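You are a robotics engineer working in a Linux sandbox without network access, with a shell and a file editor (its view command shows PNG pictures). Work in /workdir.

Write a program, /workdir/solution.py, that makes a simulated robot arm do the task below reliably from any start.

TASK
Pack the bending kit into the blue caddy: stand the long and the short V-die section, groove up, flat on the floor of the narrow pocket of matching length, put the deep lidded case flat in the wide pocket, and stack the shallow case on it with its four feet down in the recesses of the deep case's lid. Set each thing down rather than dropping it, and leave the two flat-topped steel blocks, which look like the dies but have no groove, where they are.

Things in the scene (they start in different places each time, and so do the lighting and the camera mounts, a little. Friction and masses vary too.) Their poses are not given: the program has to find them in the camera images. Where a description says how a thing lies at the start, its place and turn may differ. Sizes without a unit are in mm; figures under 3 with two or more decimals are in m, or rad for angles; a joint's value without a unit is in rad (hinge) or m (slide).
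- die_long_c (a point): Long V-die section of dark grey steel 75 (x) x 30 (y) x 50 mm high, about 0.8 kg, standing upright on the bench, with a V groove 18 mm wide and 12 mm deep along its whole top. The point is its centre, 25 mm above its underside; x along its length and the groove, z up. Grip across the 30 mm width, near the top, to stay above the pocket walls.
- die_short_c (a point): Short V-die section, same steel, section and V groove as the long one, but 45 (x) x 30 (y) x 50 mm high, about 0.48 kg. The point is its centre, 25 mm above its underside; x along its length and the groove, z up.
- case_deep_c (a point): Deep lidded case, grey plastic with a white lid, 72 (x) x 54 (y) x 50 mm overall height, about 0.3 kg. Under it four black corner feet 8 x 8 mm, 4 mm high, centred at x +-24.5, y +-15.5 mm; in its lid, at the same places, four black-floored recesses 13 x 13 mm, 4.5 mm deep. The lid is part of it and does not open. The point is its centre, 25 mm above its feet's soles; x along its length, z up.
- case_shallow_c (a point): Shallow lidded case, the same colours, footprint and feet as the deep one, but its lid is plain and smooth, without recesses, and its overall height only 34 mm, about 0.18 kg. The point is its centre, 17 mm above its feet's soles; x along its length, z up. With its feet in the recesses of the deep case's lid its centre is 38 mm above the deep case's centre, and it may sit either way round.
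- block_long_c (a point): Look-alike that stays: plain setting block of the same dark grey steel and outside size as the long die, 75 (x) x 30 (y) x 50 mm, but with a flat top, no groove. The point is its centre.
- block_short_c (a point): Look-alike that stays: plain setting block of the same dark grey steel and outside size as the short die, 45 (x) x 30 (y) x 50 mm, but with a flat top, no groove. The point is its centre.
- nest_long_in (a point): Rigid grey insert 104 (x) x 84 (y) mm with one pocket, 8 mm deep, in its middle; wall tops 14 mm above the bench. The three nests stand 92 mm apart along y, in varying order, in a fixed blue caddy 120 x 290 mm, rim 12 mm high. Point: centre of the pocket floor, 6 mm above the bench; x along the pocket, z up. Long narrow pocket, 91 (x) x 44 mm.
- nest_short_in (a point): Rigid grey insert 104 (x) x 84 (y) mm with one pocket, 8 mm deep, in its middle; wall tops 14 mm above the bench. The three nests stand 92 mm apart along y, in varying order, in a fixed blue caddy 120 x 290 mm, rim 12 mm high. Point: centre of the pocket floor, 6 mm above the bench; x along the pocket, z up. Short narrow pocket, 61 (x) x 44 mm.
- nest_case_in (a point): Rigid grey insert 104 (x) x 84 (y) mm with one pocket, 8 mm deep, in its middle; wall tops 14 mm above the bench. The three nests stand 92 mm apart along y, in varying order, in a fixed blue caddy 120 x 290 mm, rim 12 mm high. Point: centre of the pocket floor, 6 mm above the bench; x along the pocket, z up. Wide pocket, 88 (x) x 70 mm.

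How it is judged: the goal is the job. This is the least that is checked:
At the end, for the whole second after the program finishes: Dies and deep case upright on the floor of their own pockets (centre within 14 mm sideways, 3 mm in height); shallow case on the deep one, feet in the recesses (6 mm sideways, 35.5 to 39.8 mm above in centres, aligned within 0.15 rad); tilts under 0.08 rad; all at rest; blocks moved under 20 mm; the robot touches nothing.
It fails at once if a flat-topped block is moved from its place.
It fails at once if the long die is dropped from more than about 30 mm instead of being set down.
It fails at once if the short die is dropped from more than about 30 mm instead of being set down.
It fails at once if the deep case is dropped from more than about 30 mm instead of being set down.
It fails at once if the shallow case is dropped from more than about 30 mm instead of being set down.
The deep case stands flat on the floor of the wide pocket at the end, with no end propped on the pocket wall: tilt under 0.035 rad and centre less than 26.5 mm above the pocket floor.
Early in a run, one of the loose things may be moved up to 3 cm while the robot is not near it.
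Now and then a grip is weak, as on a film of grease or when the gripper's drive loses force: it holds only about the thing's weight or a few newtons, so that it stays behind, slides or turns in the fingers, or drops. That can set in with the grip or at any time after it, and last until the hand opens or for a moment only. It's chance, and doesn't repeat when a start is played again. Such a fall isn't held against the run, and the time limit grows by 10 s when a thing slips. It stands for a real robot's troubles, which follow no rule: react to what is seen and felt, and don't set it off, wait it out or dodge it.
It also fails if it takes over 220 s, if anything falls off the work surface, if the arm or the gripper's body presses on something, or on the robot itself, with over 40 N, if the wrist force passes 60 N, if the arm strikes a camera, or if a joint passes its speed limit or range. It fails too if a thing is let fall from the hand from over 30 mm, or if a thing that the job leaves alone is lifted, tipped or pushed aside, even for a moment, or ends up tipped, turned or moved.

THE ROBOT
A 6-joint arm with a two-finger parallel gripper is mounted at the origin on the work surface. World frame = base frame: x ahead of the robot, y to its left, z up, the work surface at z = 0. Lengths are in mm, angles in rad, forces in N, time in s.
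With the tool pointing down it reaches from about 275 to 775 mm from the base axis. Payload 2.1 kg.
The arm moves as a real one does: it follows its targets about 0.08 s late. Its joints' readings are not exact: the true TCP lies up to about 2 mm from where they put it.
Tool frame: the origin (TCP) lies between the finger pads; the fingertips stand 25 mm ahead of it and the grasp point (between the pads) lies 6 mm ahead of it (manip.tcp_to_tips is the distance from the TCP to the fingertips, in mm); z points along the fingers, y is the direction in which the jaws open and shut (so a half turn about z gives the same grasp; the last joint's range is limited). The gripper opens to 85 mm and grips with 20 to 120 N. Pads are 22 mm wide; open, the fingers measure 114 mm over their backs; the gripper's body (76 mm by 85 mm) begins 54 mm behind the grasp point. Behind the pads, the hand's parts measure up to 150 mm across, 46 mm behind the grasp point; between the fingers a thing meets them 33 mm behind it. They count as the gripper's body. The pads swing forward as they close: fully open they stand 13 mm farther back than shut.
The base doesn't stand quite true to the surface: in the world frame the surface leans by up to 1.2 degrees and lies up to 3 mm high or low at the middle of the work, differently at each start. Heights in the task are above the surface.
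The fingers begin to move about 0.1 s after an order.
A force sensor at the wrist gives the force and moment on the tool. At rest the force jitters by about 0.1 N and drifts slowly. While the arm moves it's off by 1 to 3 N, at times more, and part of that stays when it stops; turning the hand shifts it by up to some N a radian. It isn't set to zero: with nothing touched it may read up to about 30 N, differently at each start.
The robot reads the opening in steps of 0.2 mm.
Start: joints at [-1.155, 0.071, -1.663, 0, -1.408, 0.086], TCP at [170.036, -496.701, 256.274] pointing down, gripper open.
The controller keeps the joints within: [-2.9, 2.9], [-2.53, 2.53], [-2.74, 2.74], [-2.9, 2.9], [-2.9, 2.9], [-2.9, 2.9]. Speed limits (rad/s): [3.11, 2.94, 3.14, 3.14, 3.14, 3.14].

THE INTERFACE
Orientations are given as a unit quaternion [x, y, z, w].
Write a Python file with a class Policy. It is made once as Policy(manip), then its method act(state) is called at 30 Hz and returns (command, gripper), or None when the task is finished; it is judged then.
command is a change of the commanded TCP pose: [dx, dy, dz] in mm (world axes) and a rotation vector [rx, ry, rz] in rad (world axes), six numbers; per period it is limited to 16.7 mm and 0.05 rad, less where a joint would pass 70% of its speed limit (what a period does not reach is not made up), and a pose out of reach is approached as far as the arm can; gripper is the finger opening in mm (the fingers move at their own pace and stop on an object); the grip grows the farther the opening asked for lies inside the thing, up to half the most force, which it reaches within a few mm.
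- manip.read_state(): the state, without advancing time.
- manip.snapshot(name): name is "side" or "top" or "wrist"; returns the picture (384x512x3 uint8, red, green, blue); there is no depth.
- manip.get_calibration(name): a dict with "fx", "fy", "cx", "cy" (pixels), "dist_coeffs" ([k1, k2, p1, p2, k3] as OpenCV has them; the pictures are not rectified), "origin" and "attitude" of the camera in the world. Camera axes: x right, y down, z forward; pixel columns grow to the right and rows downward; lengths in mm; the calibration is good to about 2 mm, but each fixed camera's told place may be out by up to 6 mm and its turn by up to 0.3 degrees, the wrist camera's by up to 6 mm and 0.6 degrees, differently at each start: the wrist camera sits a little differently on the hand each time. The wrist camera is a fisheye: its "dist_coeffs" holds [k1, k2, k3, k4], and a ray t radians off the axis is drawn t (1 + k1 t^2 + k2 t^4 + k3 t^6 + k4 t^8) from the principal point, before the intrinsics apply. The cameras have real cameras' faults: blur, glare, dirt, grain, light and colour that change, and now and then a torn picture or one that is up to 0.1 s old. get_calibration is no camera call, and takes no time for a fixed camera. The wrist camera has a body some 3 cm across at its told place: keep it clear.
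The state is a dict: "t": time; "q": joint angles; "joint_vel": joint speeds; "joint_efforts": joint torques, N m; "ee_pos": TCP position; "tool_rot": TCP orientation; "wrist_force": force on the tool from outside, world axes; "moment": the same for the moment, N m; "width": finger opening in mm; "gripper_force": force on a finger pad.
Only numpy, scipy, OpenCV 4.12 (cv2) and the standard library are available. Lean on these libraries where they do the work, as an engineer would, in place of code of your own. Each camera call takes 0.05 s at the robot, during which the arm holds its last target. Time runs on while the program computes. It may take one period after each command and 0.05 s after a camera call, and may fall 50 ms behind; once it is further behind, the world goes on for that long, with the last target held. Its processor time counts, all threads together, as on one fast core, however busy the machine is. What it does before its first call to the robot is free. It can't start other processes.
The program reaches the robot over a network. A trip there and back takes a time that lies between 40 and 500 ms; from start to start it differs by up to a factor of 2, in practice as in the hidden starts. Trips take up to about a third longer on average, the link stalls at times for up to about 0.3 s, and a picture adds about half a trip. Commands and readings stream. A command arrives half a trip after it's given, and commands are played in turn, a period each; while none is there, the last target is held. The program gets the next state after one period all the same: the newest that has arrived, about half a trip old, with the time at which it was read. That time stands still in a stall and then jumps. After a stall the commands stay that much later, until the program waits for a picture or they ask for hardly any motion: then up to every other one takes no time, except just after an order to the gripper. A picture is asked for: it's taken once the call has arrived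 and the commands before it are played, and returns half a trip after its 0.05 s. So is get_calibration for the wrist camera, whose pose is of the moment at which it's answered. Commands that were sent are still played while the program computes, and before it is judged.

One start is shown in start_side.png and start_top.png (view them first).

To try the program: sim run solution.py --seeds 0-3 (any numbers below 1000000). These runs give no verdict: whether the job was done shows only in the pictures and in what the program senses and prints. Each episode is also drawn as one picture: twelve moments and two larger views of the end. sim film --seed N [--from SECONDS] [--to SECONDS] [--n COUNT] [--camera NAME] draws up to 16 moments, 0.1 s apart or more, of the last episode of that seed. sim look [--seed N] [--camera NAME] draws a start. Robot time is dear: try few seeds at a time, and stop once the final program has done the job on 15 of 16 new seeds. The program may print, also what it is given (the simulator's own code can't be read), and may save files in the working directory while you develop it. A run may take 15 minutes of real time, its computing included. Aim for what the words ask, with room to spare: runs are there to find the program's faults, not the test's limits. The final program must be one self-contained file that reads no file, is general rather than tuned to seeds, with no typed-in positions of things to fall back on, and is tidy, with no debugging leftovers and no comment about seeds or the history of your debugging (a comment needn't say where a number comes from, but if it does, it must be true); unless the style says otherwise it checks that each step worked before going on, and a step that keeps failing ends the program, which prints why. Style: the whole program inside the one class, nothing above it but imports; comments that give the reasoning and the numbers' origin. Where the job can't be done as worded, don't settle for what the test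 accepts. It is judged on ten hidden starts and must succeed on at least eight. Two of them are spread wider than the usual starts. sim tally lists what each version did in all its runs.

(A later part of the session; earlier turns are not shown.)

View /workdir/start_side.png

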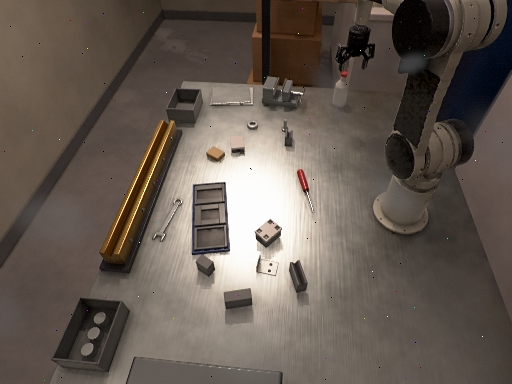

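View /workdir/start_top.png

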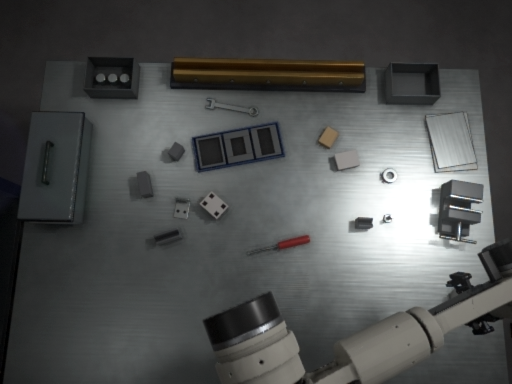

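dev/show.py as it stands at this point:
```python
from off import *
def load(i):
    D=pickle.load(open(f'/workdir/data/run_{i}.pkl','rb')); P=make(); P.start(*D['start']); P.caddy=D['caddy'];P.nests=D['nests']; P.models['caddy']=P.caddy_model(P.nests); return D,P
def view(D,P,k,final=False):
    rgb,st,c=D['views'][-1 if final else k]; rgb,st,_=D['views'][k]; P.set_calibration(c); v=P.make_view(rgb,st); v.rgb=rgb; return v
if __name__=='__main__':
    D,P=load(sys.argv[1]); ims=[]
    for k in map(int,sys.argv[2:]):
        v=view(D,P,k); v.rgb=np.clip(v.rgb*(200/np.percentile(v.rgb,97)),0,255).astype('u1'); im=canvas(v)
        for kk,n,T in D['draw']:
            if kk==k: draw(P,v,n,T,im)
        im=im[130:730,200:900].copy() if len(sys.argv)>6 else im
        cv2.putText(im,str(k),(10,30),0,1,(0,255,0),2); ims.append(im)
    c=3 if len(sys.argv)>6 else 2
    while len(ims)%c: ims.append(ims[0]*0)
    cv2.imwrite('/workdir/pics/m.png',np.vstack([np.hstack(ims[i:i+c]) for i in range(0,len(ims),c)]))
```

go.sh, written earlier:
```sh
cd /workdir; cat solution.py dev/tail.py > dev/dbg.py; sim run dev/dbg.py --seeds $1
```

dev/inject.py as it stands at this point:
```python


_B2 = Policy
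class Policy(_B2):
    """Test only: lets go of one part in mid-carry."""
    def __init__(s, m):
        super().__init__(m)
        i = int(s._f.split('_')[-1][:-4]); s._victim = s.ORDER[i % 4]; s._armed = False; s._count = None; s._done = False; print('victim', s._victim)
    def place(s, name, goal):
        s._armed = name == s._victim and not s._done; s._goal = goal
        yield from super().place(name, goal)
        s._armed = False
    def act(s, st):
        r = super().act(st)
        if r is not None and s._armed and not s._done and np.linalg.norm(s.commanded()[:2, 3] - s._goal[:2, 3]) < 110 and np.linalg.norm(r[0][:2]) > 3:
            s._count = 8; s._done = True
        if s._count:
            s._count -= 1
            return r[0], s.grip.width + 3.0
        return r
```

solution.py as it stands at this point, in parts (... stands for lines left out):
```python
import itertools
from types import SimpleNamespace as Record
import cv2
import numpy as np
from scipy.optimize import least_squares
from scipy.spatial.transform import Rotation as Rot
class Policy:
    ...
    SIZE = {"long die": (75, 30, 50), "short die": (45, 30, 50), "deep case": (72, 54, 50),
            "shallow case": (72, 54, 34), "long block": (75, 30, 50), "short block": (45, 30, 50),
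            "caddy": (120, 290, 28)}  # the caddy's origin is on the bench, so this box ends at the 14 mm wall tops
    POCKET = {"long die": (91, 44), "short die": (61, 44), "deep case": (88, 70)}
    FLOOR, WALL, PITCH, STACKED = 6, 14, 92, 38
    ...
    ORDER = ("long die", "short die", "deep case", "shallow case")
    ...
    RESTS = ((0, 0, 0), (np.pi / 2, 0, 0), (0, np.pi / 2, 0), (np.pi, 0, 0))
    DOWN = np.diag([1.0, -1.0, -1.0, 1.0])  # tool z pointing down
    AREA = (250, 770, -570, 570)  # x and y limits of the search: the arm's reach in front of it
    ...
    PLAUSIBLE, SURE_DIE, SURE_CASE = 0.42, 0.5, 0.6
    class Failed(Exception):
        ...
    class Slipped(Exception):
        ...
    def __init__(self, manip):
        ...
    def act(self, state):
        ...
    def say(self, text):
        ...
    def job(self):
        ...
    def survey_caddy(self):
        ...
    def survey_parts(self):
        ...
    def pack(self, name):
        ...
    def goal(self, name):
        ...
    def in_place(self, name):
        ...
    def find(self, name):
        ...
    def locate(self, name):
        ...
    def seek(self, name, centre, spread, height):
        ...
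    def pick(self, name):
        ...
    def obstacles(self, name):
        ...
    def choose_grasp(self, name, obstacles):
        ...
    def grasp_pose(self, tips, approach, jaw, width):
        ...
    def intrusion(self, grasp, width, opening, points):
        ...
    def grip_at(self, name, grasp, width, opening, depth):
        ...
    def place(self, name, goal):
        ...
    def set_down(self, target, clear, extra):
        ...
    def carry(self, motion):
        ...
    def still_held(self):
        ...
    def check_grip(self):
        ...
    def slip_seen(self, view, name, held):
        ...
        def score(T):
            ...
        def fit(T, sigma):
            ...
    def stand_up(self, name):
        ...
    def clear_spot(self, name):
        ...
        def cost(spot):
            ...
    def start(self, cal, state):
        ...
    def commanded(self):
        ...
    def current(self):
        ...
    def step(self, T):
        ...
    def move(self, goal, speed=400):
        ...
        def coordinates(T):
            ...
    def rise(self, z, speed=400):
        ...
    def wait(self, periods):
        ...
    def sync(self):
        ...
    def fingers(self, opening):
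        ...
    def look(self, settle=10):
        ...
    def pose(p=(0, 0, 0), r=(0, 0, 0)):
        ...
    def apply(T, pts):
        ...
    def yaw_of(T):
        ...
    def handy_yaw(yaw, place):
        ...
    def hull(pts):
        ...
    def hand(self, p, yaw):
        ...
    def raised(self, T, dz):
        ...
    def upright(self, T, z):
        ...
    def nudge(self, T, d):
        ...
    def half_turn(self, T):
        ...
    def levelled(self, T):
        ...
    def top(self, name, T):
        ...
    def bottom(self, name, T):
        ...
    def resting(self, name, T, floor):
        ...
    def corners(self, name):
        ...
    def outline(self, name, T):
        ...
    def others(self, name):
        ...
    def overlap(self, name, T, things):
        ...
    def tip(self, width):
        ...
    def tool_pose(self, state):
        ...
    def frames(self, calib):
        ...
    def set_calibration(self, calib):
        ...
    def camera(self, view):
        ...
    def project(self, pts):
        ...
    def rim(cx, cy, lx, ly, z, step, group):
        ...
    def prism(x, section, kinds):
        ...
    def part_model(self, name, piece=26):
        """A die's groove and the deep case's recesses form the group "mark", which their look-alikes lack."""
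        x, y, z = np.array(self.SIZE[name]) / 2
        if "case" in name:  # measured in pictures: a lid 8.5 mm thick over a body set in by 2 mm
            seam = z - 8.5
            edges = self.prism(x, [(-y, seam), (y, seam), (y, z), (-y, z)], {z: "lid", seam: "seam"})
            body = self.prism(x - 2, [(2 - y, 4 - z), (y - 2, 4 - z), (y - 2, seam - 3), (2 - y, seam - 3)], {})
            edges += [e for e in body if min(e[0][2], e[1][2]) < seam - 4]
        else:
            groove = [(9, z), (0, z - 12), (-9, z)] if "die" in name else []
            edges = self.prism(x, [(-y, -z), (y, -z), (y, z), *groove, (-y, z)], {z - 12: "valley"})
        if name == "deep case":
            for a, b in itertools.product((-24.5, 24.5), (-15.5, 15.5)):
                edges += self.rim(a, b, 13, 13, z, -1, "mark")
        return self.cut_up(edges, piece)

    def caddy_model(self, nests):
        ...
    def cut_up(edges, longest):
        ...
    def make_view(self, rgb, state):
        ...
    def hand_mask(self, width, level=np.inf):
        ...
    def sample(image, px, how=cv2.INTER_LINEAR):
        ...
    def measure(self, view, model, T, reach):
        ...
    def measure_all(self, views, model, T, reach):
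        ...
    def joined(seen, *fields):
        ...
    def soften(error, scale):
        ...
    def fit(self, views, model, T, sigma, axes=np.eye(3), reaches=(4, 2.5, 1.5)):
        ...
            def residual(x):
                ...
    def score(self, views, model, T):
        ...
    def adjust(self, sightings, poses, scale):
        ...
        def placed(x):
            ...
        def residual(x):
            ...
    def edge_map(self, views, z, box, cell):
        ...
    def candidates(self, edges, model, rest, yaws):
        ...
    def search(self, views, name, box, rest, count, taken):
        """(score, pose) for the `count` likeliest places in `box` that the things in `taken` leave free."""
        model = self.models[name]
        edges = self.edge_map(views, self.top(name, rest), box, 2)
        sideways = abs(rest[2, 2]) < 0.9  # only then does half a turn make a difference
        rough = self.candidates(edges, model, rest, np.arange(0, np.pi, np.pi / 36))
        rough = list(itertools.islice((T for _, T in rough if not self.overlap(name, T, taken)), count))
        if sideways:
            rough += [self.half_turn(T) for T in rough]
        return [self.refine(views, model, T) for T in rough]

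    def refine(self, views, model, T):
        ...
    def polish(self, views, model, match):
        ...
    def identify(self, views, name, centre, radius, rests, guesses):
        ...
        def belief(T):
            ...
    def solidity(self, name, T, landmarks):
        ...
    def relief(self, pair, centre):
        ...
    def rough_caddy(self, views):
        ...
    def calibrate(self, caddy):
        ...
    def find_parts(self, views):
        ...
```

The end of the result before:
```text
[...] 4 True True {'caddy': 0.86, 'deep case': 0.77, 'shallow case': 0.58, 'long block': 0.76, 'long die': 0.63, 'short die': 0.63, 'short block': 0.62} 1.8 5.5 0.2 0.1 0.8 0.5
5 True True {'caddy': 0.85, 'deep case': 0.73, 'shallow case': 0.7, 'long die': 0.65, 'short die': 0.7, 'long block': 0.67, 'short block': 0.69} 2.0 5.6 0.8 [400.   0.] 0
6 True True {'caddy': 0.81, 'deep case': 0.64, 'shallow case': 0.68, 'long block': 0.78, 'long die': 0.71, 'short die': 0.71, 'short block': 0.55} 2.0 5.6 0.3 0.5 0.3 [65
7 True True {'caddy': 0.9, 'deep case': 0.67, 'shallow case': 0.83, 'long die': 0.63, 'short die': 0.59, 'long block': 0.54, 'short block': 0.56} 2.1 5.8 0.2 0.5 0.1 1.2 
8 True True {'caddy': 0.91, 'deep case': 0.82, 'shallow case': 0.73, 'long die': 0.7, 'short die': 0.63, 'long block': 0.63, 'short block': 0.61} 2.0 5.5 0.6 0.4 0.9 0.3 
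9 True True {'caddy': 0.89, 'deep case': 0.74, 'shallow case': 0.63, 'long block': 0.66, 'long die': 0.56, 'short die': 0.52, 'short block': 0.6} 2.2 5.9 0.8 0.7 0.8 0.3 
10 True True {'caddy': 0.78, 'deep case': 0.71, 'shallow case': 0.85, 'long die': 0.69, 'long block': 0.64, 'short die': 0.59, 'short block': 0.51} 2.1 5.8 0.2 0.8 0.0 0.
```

```bash
cd /workdir; sh dev/go.sh 25; sed -i 's/s._victim = s.ORDER\[i % 4\]/s._victim = "VICTIM"/' dev/inject.py; cat > dev/goinj.sh <<'E'
cd /workdir; cat solution.py dev/tail.py dev/inject.py | sed "s/VICTIM/$2/" > dev/inj_$1.py; sim run dev/inj_$1.py --seeds $1 > data/inj_$1.txt
E
sh dev/goinj.sh 26 "long die"; sh dev/goinj.sh 21 "shallow case"; sh dev/goinj.sh 23 "deep case"; cat data/inj_26.txt data/inj_21.txt data/inj_23.txt | grep -v "last look\|spot \["
```

```text
seed 25: ran (138.69 s, 8.75 s of it while the program computed)
  peaks (forces smoothed over 0.04 s; joint_speed as a share of its limit): {'wrist_N': 12.92, 'joint_speed': 0.57}
  printed:
    RUN 22
     28.0 v11 parts {'caddy': 0.87, 'deep case': 0.7, 'shallow case': 0.65, 'long die': 0.7, 'long block': 0.7, 'short die': 0.64, 'short block': 0.7} [ 3.15 -4.27  0.13]
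     35.8 v13 locate long die 0.69 [ 577.03 -314.93   24.14] moved [-0.46 -0.17] up [-0. -0.  1.]
     35.8 v13 grasp long die yaw 0.35 down -1.00 [30, 42, 28] pts>-3,>0,>5 6 6 5
     37.6 v14 last look [ 576.98 -315.01   24.33]
     50.0 v16 down long die w 29.2 dz -1.2 F 17
     52.9 v18 locate long die 0.79 [561.99 -15.72  30.72] moved [ 0.27 -0.6 ] up [-0. -0.  1.] off [ 0.56 -0.76 -0.28]
     52.9 s  the long die is in place
     56.4 v20 locate short die 0.68 [672.85 236.91  25.3 ] moved [ 0.32 -0.11] up [ 0. -0.  1.]
     56.4 v20 grasp short die yaw 1.63 down -1.00 [30, 42, 28] pts>-3,>0,>5 0 0 0
     59.4 v21 last look [672.54 236.73  23.92]
     71.9 v23 down short die w 29.2 dz -0.7 F 15
     74.9 v25 locate short die 0.82 [ 554.9  -107.23   30.41] moved [ 0.32 -0.33] up [ 0. -0.  1.] off [ 0.56 -0.54 -0.59]
     74.9 s  the short die is in place
     78.1 v27 locate deep case 0.89 [ 676.1  -182.74   25.39] moved [-0.46 -0.34] up [-0.  0.  1.]
     78.1 v27 grasp deep case yaw 0.12 down -1.00 [54, 66, 28] pts>-3,>0,>5 8 8 3
     79.9 v28 last look [ 676.11 -182.69   25.54]
     91.7 v30 down deep case w 53.1 dz -0.1 F 11
     94.7 v32 locate deep case 0.84 [568.88  76.17  31.29] moved [-0.  -0.5] up [-0.  0.  1.] off [ 0.34 -0.61  0.29]
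     94.7 s  the deep case is in place
     98.6 v34 locate shallow case 0.91 [472.92 511.33  16.05] moved [-0.57 -0.34] up [0. 0. 1.]
     98.6 v34 grasp shallow case yaw 1.66 down -1.00 [72, 84, 21] pts>-3,>0,>5 55 41 3
    101.5 v35 last look [473.   511.23  16.15]
    105.7 v36 SLIP shallow case [-0.81  0.42 13.39] [-0.    0.01  0.  ]
    105.7 v36 weak 7.33
    110.2 v36 down shallow case w 70.7 dz 0.0 F 1
    110.2 s  the shallow case slid in the fingers and was put back
    115.1 v38 locate shallow case 0.93 [473.22 511.36  14.4 ] moved [-0.02  0.95] up [-0.  0.  1.]
    115.1 v38 grasp shallow case yaw 1.67 down -1.00 [72, 84, 21] pts>-3,>0,>5 43 29 23
    118.1 v39 last look [473.39 511.25  15.59]
    130.8 v41 down shallow case w 70.7 dz -1.6 F 15
    135.6 v43 locate shallow case 0.88 [569.12  76.21  68.6 ] moved [0.1  0.19] up [ 0. -0.  1.] off [ 0.24  0.06 -0.69]
    135.6 s  the shallow case is in place
    137.2 s  the kit is packed
seed 25 drawn, picture: /workdir/pics/film_29_25.png
1 run
seed 26: ran (142.07 s, 10.57 s of it while the program computed)
  peaks (forces smoothed over 0.04 s; joint_speed as a share of its limit): {'wrist_N': 16.4, 'joint_speed': 0.63}
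  printed:
    RUN 23
    victim long die
     28.5 v11 parts {'caddy': 0.78, 'deep case': 0.66, 'shallow case': 0.64, 'short die': 0.67, 'long block': 0.66, 'long die': 0.56, 'short block': 0.63} [ 0.21 -4.46 -1.81]
     36.5 v13 locate long die 0.63 [ 577.22 -261.32   23.21] moved [-1.41 -0.74] up [0. 0. 1.]
     36.5 v13 grasp long die yaw -1.44 down -1.00 [30, 42, 28] pts>-3,>0,>5 0 0 0
     45.5 s  the long die fell from the fingers
     51.3 v18 seek long die 0.71 [531.96 -93.26  24.55] moved [-4.53 26.63] up [0. 0. 1.]
     56.0 v20 locate long die 0.72 [532.05 -93.25  25.12] moved [0.09 0.01] up [0. 0. 1.]
     56.0 v20 grasp long die yaw -0.12 down -1.00 [30, 42, 28] pts>-3,>0,>5 0 0 0
     68.9 v23 down long die w 29.0 dz -0.1 F 23
     71.9 v25 locate long die 0.70 [507.58 -18.75  30.92] moved [ 0.1  -0.51] up [0. 0. 1.] off [ 0.18 -0.73 -0.08]
     71.9 s  the long die is in place
     75.5 v27 locate short die 0.61 [ 336.72 -286.39   25.35] moved [-0.11 -0.55] up [0. 0. 1.]
     75.5 v27 grasp short die yaw 1.09 down -1.00 [30, 42, 28] pts>-3,>0,>5 5 5 5
     91.1 v30 down short die w 29.0 dz -0.4 F 18
     94.2 v32 locate short die 0.68 [483.95 163.72  31.15] moved [ 0.18 -0.51] up [-0. -0.  1.] off [ 0.41 -0.73  0.15]
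     94.2 s  the short die is in place
     97.5 v34 locate deep case 0.91 [677.38 133.34  24.92] moved [ 0.03 -0.15] up [-0. -0.  1.]
     97.5 v34 grasp deep case yaw 0.89 down -1.00 [72, 84, 28] pts>-3,>0,>5 0 0 0
    112.9 v37 down deep case w 70.9 dz 0.0 F 18
    117.7 v39 locate deep case 0.87 [495.29  72.45  31.68] moved [-0.27 -0.54] up [-0. -0.  1.] off [-0.18 -0.7   0.68]
    117.7 s  the deep case is in place
    121.2 v41 locate shallow case 0.86 [370.47 287.61  15.41] moved [-0.06  0.68] up [-0.  0.  1.]
    121.2 v41 grasp shallow case yaw -0.96 down -1.00 [54, 66, 21] pts>-3,>0,>5 29 23 12
    136.0 v44 down shallow case w 52.7 dz -1.8 F 16
    139.0 v46 locate shallow case 0.81 [495.36  72.29  68.5 ] moved [-0.15  0.01] up [-0.  0.  1.] off [ 0.05 -0.16 -1.18]
    139.0 s  the shallow case is in place
    140.5 s  the kit is packed
seed 26 drawn, picture: /workdir/pics/film_30_26.png
1 run
seed 21: ran (166.77 s, 10.57 s of it while the program computed)
  peaks (forces smoothed over 0.04 s; joint_speed as a share of its limit): {'wrist_N': 11.19, 'joint_speed': 0.55}
  printed:
    RUN 24
    victim shallow case
     32.0 v11 parts {'caddy': 0.92, 'deep case': 0.7, 'shallow case': 0.61, 'long block': 0.72, 'long die': 0.66, 'short die': 0.64, 'short block': 0.61} [ 0.69 -0.77  2.78]
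     40.3 v13 locate long die 0.64 [ 474.71 -362.7    23.02] moved [-0.12  0.31] up [0. 0. 1.]
     40.3 v13 grasp long die yaw 0.68 down -1.00 [30, 42, 28] pts>-3,>0,>5 3 1 0
     57.8 v16 down long die w 29.2 dz -1.2 F 17
     61.5 v18 locate long die 0.76 [ 603.79 -127.79   31.11] moved [ 0.39 -0.18] up [0. 0. 1.] off [ 0.63 -0.14  0.11]
     61.5 s  the long die is in place
     65.6 v20 locate short die 0.73 [702.96 160.39  24.83] moved [ 0.29 -0.43] up [-0. -0.  1.]
     65.6 v20 grasp short die yaw 1.16 down -1.00 [30, 42, 28] pts>-3,>0,>5 0 0 0
     84.2 v23 down short die w 29.2 dz -1.7 F 12
     87.8 v25 locate short die 0.77 [625.78 -38.34  29.57] moved [ 0.2  -0.08] up [-0.  0.  1.] off [ 0.36 -0.03 -1.43]
     87.8 s  the short die is in place
     92.3 v27 locate deep case 0.79 [582.81 424.2   25.76] moved [ 0.35 -0.13] up [-0.  0.  1.]
     92.3 v27 grasp deep case yaw 0.57 down -1.00 [54, 66, 28] pts>-3,>0,>5 10 10 10
    109.0 v30 down deep case w 53.1 dz 0.6 F 11
    112.6 v32 locate deep case 0.85 [647.84  50.58  31.44] moved [-0.   -0.43] up [-0. -0.  1.] off [ 0.28 -0.42  0.44]
    112.6 s  the deep case is in place
    116.6 v34 locate shallow case 0.91 [485.8  274.29  15.23] moved [-0.15  0.02] up [-0.  0.  1.]
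    116.6 v34 grasp shallow case yaw 1.74 down -1.00 [54, 66, 21] pts>-3,>0,>5 0 0 0
    127.5 s  the shallow case fell from the fingers
    133.8 v39 seek shallow case 0.68 [590.64 147.24  18.8 ] moved [12.    1.69] up [0.   0.18 0.98]
    139.6 v41 locate deep case 0.90 [648.03  50.47  31.58] moved [ 0.19 -0.11] up [-0. -0.  1.] off [ 0.49 -0.48  0.58]
    139.6 s  the deep case is in place
    143.4 v43 locate shallow case 0.72 [591.05 149.06  17.26] moved [0.42 1.82] up [0. 0. 1.]
    143.4 v43 grasp shallow case yaw 1.29 down -1.00 [72, 84, 21] pts>-3,>0,>5 80 70 2
    157.8 v46 down shallow case w 70.9 dz 1.9 F 7
    163.2 v48 locate shallow case 0.77 [647.63  48.04  68.52] moved [-0.52 -2.24] up [-0.  0.  1.] off [ 0.19 -2.45 -1.06]
    163.2 s  the shallow case is in place
    165.1 s  the kit is packed
seed 21 drawn, picture: /workdir/pics/film_31_21.png
1 run
seed 23: ran (167.12 s, 19.99 s of it while the program computed)
  peaks (forces smoothed over 0.04 s; joint_speed as a share of its limit): {'wrist_N': 9.81, 'joint_speed': 0.54}
  printed:
    RUN 25
    victim deep case
     31.6 v11 parts {'caddy': 0.93, 'deep case': 0.67, 'shallow case': 0.68, 'short block': 0.78, 'long die': 0.66, 'short die': 0.66, 'long block': 0.57} [-0.61 -3.69  5.22]
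     39.7 v13 locate long die 0.69 [ 412.34 -355.27   23.64] moved [ 0.18 -0.48] up [-0. -0.  1.]
     39.7 v13 grasp long die yaw 0.69 down -1.00 [30, 42, 28] pts>-3,>0,>5 0 0 0
     57.4 v16 down long die w 29.2 dz -2.1 F 16
     61.0 v18 locate long die 0.78 [ 665.76 -169.83   30.21] moved [ 0.29 -0.22] up [ 0. -0.  1.] off [ 0.63 -0.22 -0.79]
     61.0 s  the long die is in place
     65.3 v20 locate short die 0.75 [ 432.13 -471.16   23.4 ] moved [ 0.2 -0.6] up [ 0. -0.  1.]
     65.3 v20 grasp short die yaw -0.57 down -1.00 [30, 42, 28] pts>-3,>0,>5 63 15 1
     84.1 v23 down short die w 29.2 dz -2.1 F 13
     87.5 v25 locate short die 0.71 [707.13   9.51  29.98] moved [-0.03 -0.18] up [0. 0. 1.] off [ 0.18 -0.17 -1.02]
     87.5 s  the short die is in place
     92.3 v27 locate deep case 0.89 [406.1  434.27  26.75] moved [-0.89  0.17] up [-0.  0.  1.]
     92.3 v27 grasp deep case yaw 1.18 down -1.00 [54, 66, 28] pts>-3,>0,>5 31 27 0
    102.9 s  the deep case fell from the fingers
    109.0 v32 seek deep case 0.39 [579.74 -23.54  33.84] moved [-55.94 -34.19] up [-1.  0. -0.]
    118.2 v35 seek deep case 0.37 [657.85 173.93  43.21] moved [ 22.16 163.28] up [-0.97  0.05  0.22]
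    139.6 v43 parts {'caddy': 0.78, 'long die': 0.53, 'short die': 0.39, 'shallow case': 0.66, 'short block': 0.75, 'long block': 0.56} [-0.61 -3.69  5.22]
    162.4 v53 parts {'caddy': 0.86, 'long die': 0.68, 'short die': 0.47, 'shallow case': 0.65, 'short block': 0.79, 'long block': 0.72} [-0.61 -3.69  5.22]
    162.4 s  stopped: cannot find the deep case
seed 23 drawn, picture: /workdir/pics/film_32_23.png
1 run
```

```bash
cd /workdir; python3 dev/show.py 25 30 31 32; cat > dev/t12.py <<'E'
from show import *
for r,ks in ((25,(30,31,32)),(18,(27,28,29)),(18,(30,31)),(18,(39,40)),(6,(35,36,37))):
    D,P=load(r); V=[view(D,P,k) for k in ks]; T=[T for k,n,T in D['draw'] if k==ks[-1]][0]; M=P.models['deep case']
    for F in (T,P.fit(V,M,T,(3,3,3,.1,.1,.05))):
        g,size,c,sh=P.joined(P.measure_all(V,M,F,2),'group','size','clarity','shift')
        print(r,'%.2f'%P.score(V,M,F),F[2,:3],{str(k):(round(float((size*c*np.exp(-.5*sh**2))[g==k].sum()/size[g==k].sum()),2),int(size[g==k].sum())) for k in np.unique(g)})
E
python3 dev/t12.py; python3 -c "
import cv2;a=cv2.imread('/workdir/pics/m.png');cv2.imwrite('/workdir/pics/m.png',a)"
```

View /workdir/pics/m.png

```text
25 0.39 [-1.  0. -0.] {'back': (0.54, 517), 'front': (0.3, 113), 'left': (0.51, 82), 'right': (0.37, 53)}
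25 0.37 [-1.    0.02 -0.02] {'back': (0.53, 577), 'front': (0.23, 114), 'left': (0.49, 80), 'right': (0.41, 51)}
18 0.54 [-0.11  0.99  0.06] {'back': (0.67, 188), 'front': (0.65, 133), 'left': (0.62, 387), 'right': (0.64, 170)}
18 0.52 [-0.11  0.99  0.07] {'back': (0.65, 189), 'front': (0.69, 128), 'left': (0.62, 387), 'right': (0.51, 107)}
18 0.42 [-0.  1.  0.] {'back': (0.32, 191), 'front': (0.28, 109), 'left': (0.57, 522), 'right': (0.91, 66)}
18 0.45 [-0.04  1.    0.01] {'back': (0.4, 214), 'front': (0.31, 114), 'left': (0.59, 519), 'right': (0.94, 66)}
18 0.45 [ 0.  1. -0.] {'back': (0.28, 196), 'front': (0.67, 112), 'left': (0.45, 536), 'right': (0.84, 68)}
18 0.46 [0.03 1.   0.03] {'back': (0.3, 179), 'front': (0.68, 107), 'left': (0.4, 436), 'right': (0.99, 68)}
6 0.49 [-0.01  1.    0.05] {'back': (0.68, 142), 'front': (0.57, 164), 'left': (0.59, 552), 'right': (0.47, 123)}
6 0.51 [0.01 1.   0.06] {'back': (0.7, 142), 'front': (0.59, 163), 'left': (0.63, 553), 'right': (0.45, 123)}
```

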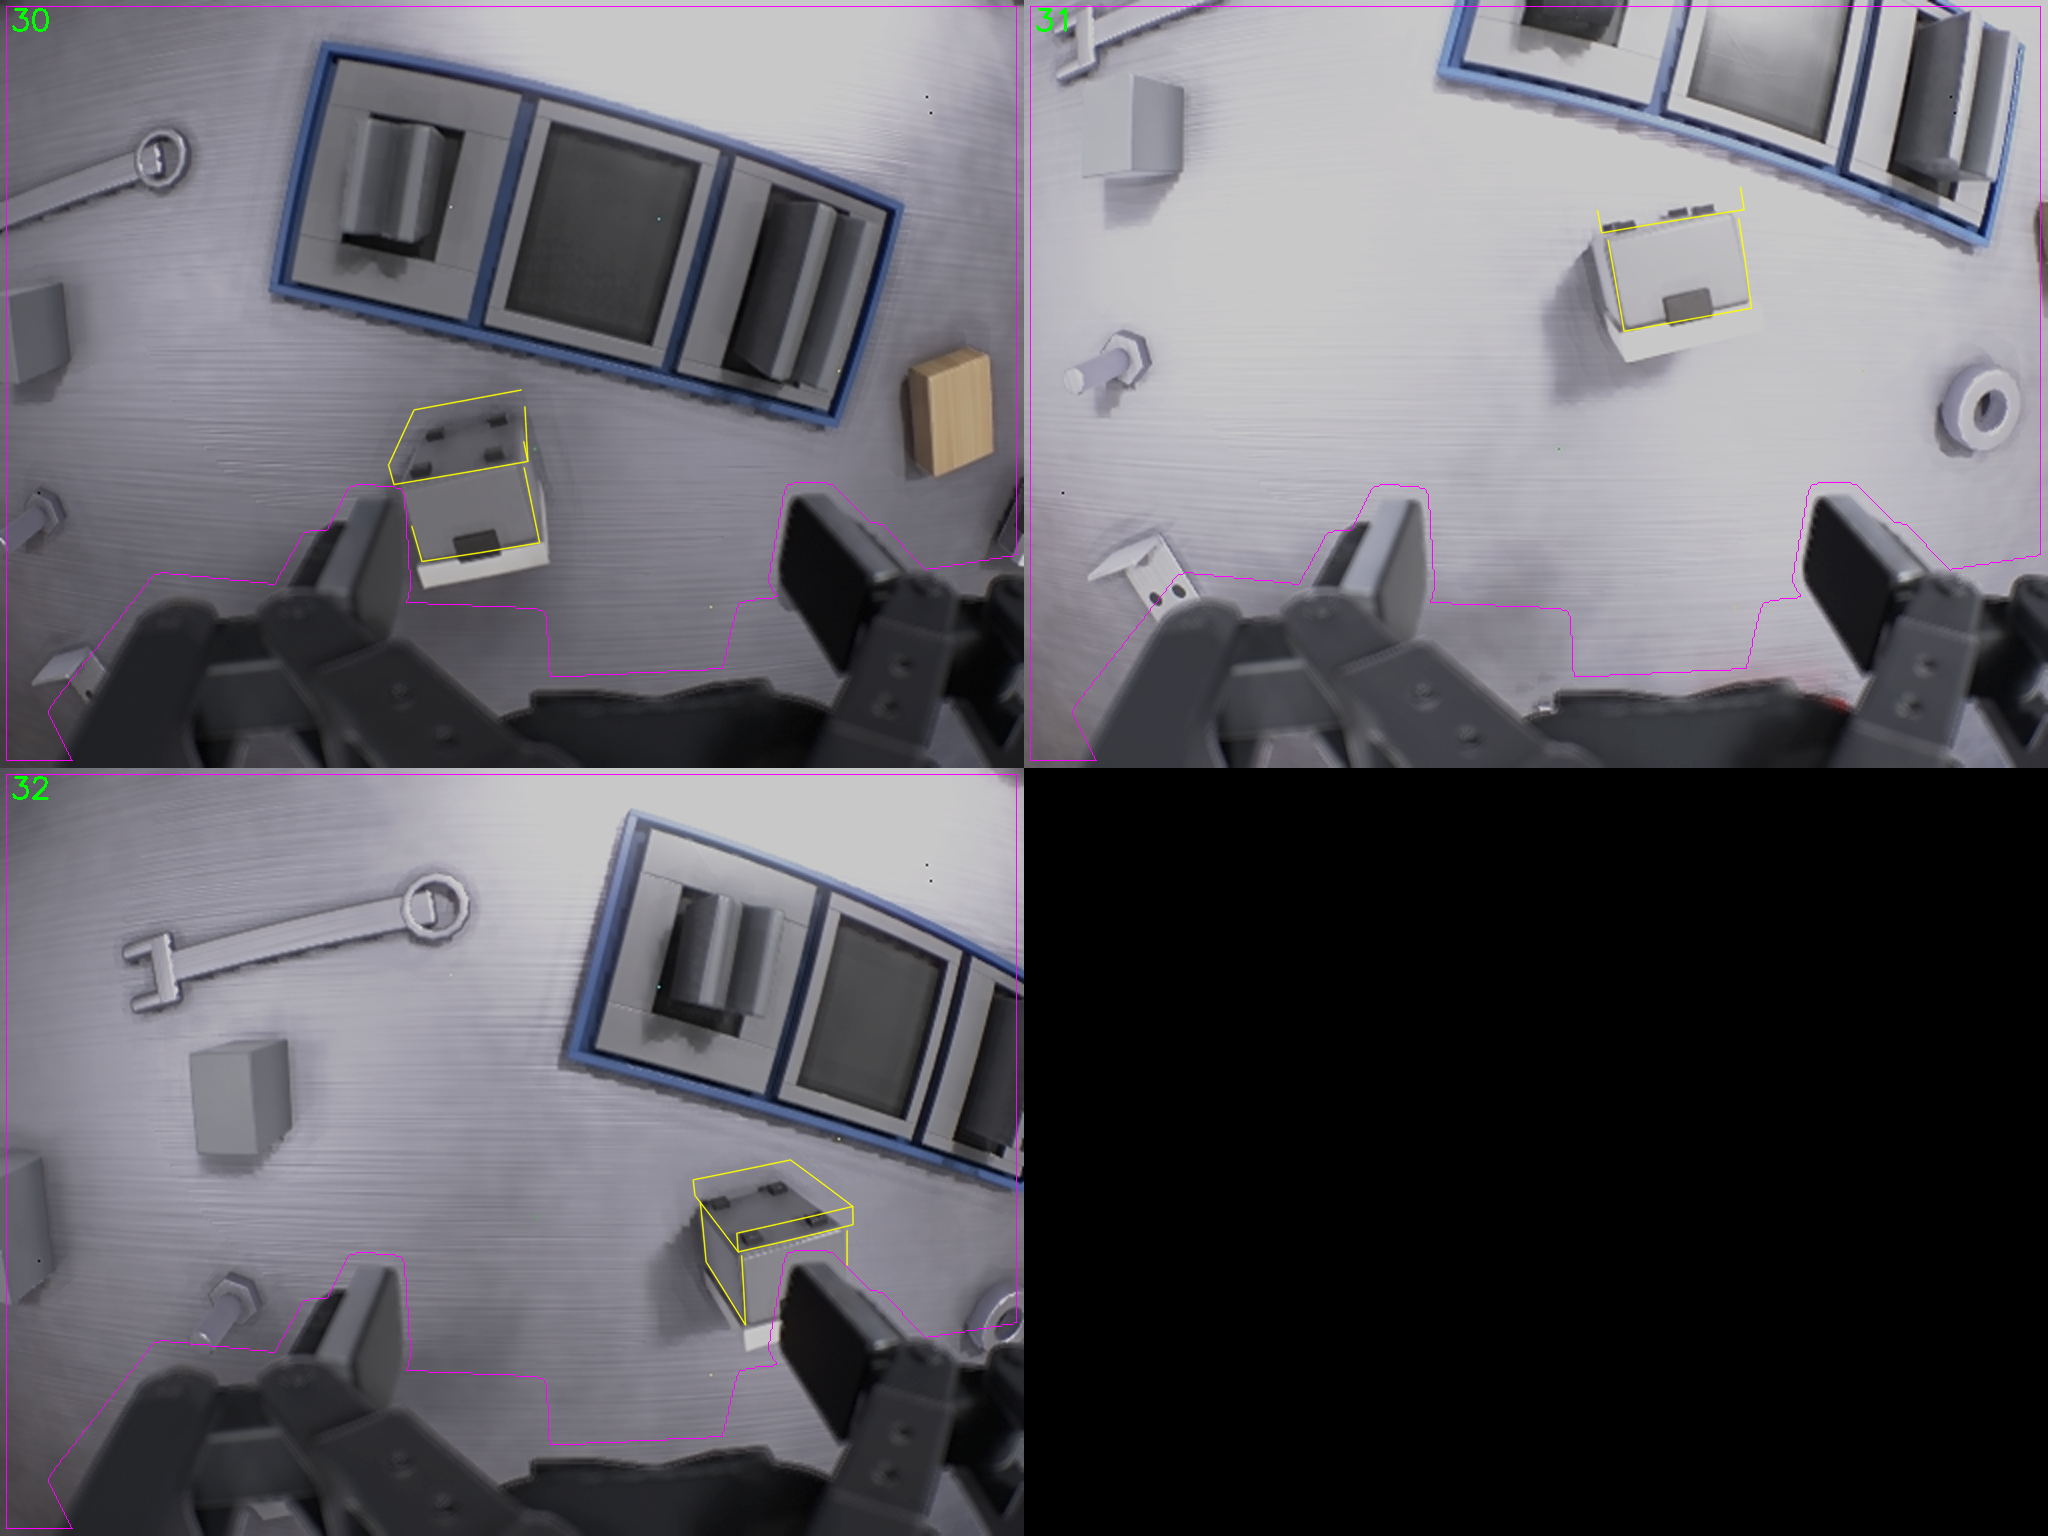

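```bash
cd /workdir; python3 - <<'E'
s=open('solution.py').read()
s=s.replace('''        sideways = abs(rest[2, 2]) < 0.9  # only then does half a turn make a difference
        rough = self.candidates(edges, model, rest, np.arange(0, np.pi, np.pi / 36))
''','''        sideways = abs(rest[2, 2]) < 0.9  # only then does half a turn make a difference
        rough = self.candidates(edges, model, rest, np.arange(0, np.pi * (1 + sideways), np.pi / 36))
''')
s=s.replace('''            body = self.prism(x - 2,''','''            # The body hides most of the lid's underside, so the seam counts as an edge of the lid's sides only.
            edges = [(a, b, *[n2 if n1[2] < 0 else n1] * 2, *more) if more[-1] == "seam" else (a, b, n1, n2, *more)
                     for a, b, n1, n2, *more in edges]
            body = self.prism(x - 2,''')
open('solution.py','w').write(s)
t=open('dev/t8.py').read()
t=t.replace("A=[(11","A=[(25,'deep case',(30,31,32),(636,10)),(18,'deep case',(27,28,29),(600,-93)),(24,'shallow case',(37,38,39),(578,145)),(16,'long die',(15,16,17),(536,-120)),(17,'short die',(21,22,23),(523,18)),(11").replace("B=[(11","B=[(18,'deep case',31),(18,'deep case',36),(18,'deep case',40),(24,'shallow case',43),(11")
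open('dev/t8.py','w').write(t)
E
python3 dev/t8.py | head -30; python3 dev/show.py 24 38 42 43 44
```

View /workdir/pics/m.png

```text
(25, 'deep case', (30, 31, 32), (636, 10)) 0.49 [573.83 -24.44  34.57] [-1. -0.  0.] 3.0s
(18, 'deep case', (27, 28, 29), (600, -93)) 0.45 [669.68  -5.8   37.28] [-0.1   0.99  0.04] 3.0s
(24, 'shallow case', (37, 38, 39), (578, 145)) 0.68 [590.61 147.16  18.9 ] [0.   0.18 0.98] 3.5s
(16, 'long die', (15, 16, 17), (536, -120)) 0.58 [ 519.5  -135.72   14.42] [ 0.  1. -0.] 3.0s
(17, 'short die', (21, 22, 23), (523, 18)) 0.56 [540.99 -86.8   22.29] [ 0.  1. -0.] 2.9s
(11, 'shallow case', (33, 34, 35), (580, 145)) 0.70 [594.64 195.78  15.15] [-0. -0.  1.] 3.5s
(14, 'deep case', (27, 28, 29), (634, 14)) 0.48 [572.55 -24.25  33.52] [-1. -0.  0.] 3.1s
(13, 'short die', (21, 22, 23), (435, -25)) 0.58 [439.17  54.94  28.65] [ 0.  1. -0.] 2.8s
(5, 'long die', (17, 18, 19), (530, -70)) 0.52 [472.61 -93.15  37.06] [-1. -0. -0.] 3.0s
(6, 'deep case', (35, 36, 37), (463, -61)) 0.45 [466.59 -59.03  34.11] [0.01 1.   0.06] 3.1s
(12, 'long die', (15, 16, 17), (470, -48)) 0.73 [420.42  -1.72  24.44] [-0. -0.  1.] 2.8s
(18, 'deep case', 31) 0.39 sol 0.94 [ 1.94  1.07 -1.77]
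(18, 'deep case', 36) 0.38 sol 0.92 [ 0.35 -0.1   0.28]
(18, 'deep case', 40) 0.44 sol 1.00 [-1.1   3.38 -1.81]
(24, 'shallow case', 43) 0.72 sol 1.00 [-0.02 -0.01 -0.47]
(11, 'shallow case', 37) 0.48 sol 0.59 [-0.    0.   -0.01]
(11, 'shallow case', 41) 0.49 sol 0.94 [-0.01  0.   -0.04]
(11, 'shallow case', 49) 0.55 sol 0.97 [-0.   -0.    0.01]
(14, 'deep case', 31) 0.18 sol 0.42 [ 0.02  0.13 -0.05]
(14, 'deep case', 33) 0.21 sol 0.53 [-0.04 -0.08 -0.05]
(13, 'short die', 25) 0.56 sol 1.00 [ 0.33 -0.53 -0.52]
(13, 'short die', 29) 0.50 sol 1.00 [-0.03 -0.09 -0.2 ]
(7, 'long die', 17) 0.66 sol 0.91 [ 0.01 -0.    0.11]
(7, 'short die', 23) 0.70 sol 0.99 [ 0.11 -0.08  0.88]
(7, 'deep case', 29) 0.87 sol 1.00 [-0.  0. -0.]
(7, 'shallow case', 35) 0.86 sol 1.00 [-0.02 -0.   -0.02]
(8, 'long die', 17) 0.75 sol 1.00 [0.   0.   0.02]
(8, 'short die', 23) 0.74 sol 1.00 [-0.09  0.01 -0.4 ]
(8, 'deep case', 29) 0.87 sol 1.00 [-0.01  0.   -0.03]
(8, 'shallow case', 35) 0.83 sol 1.00 [-0.   -0.    0.03]
```

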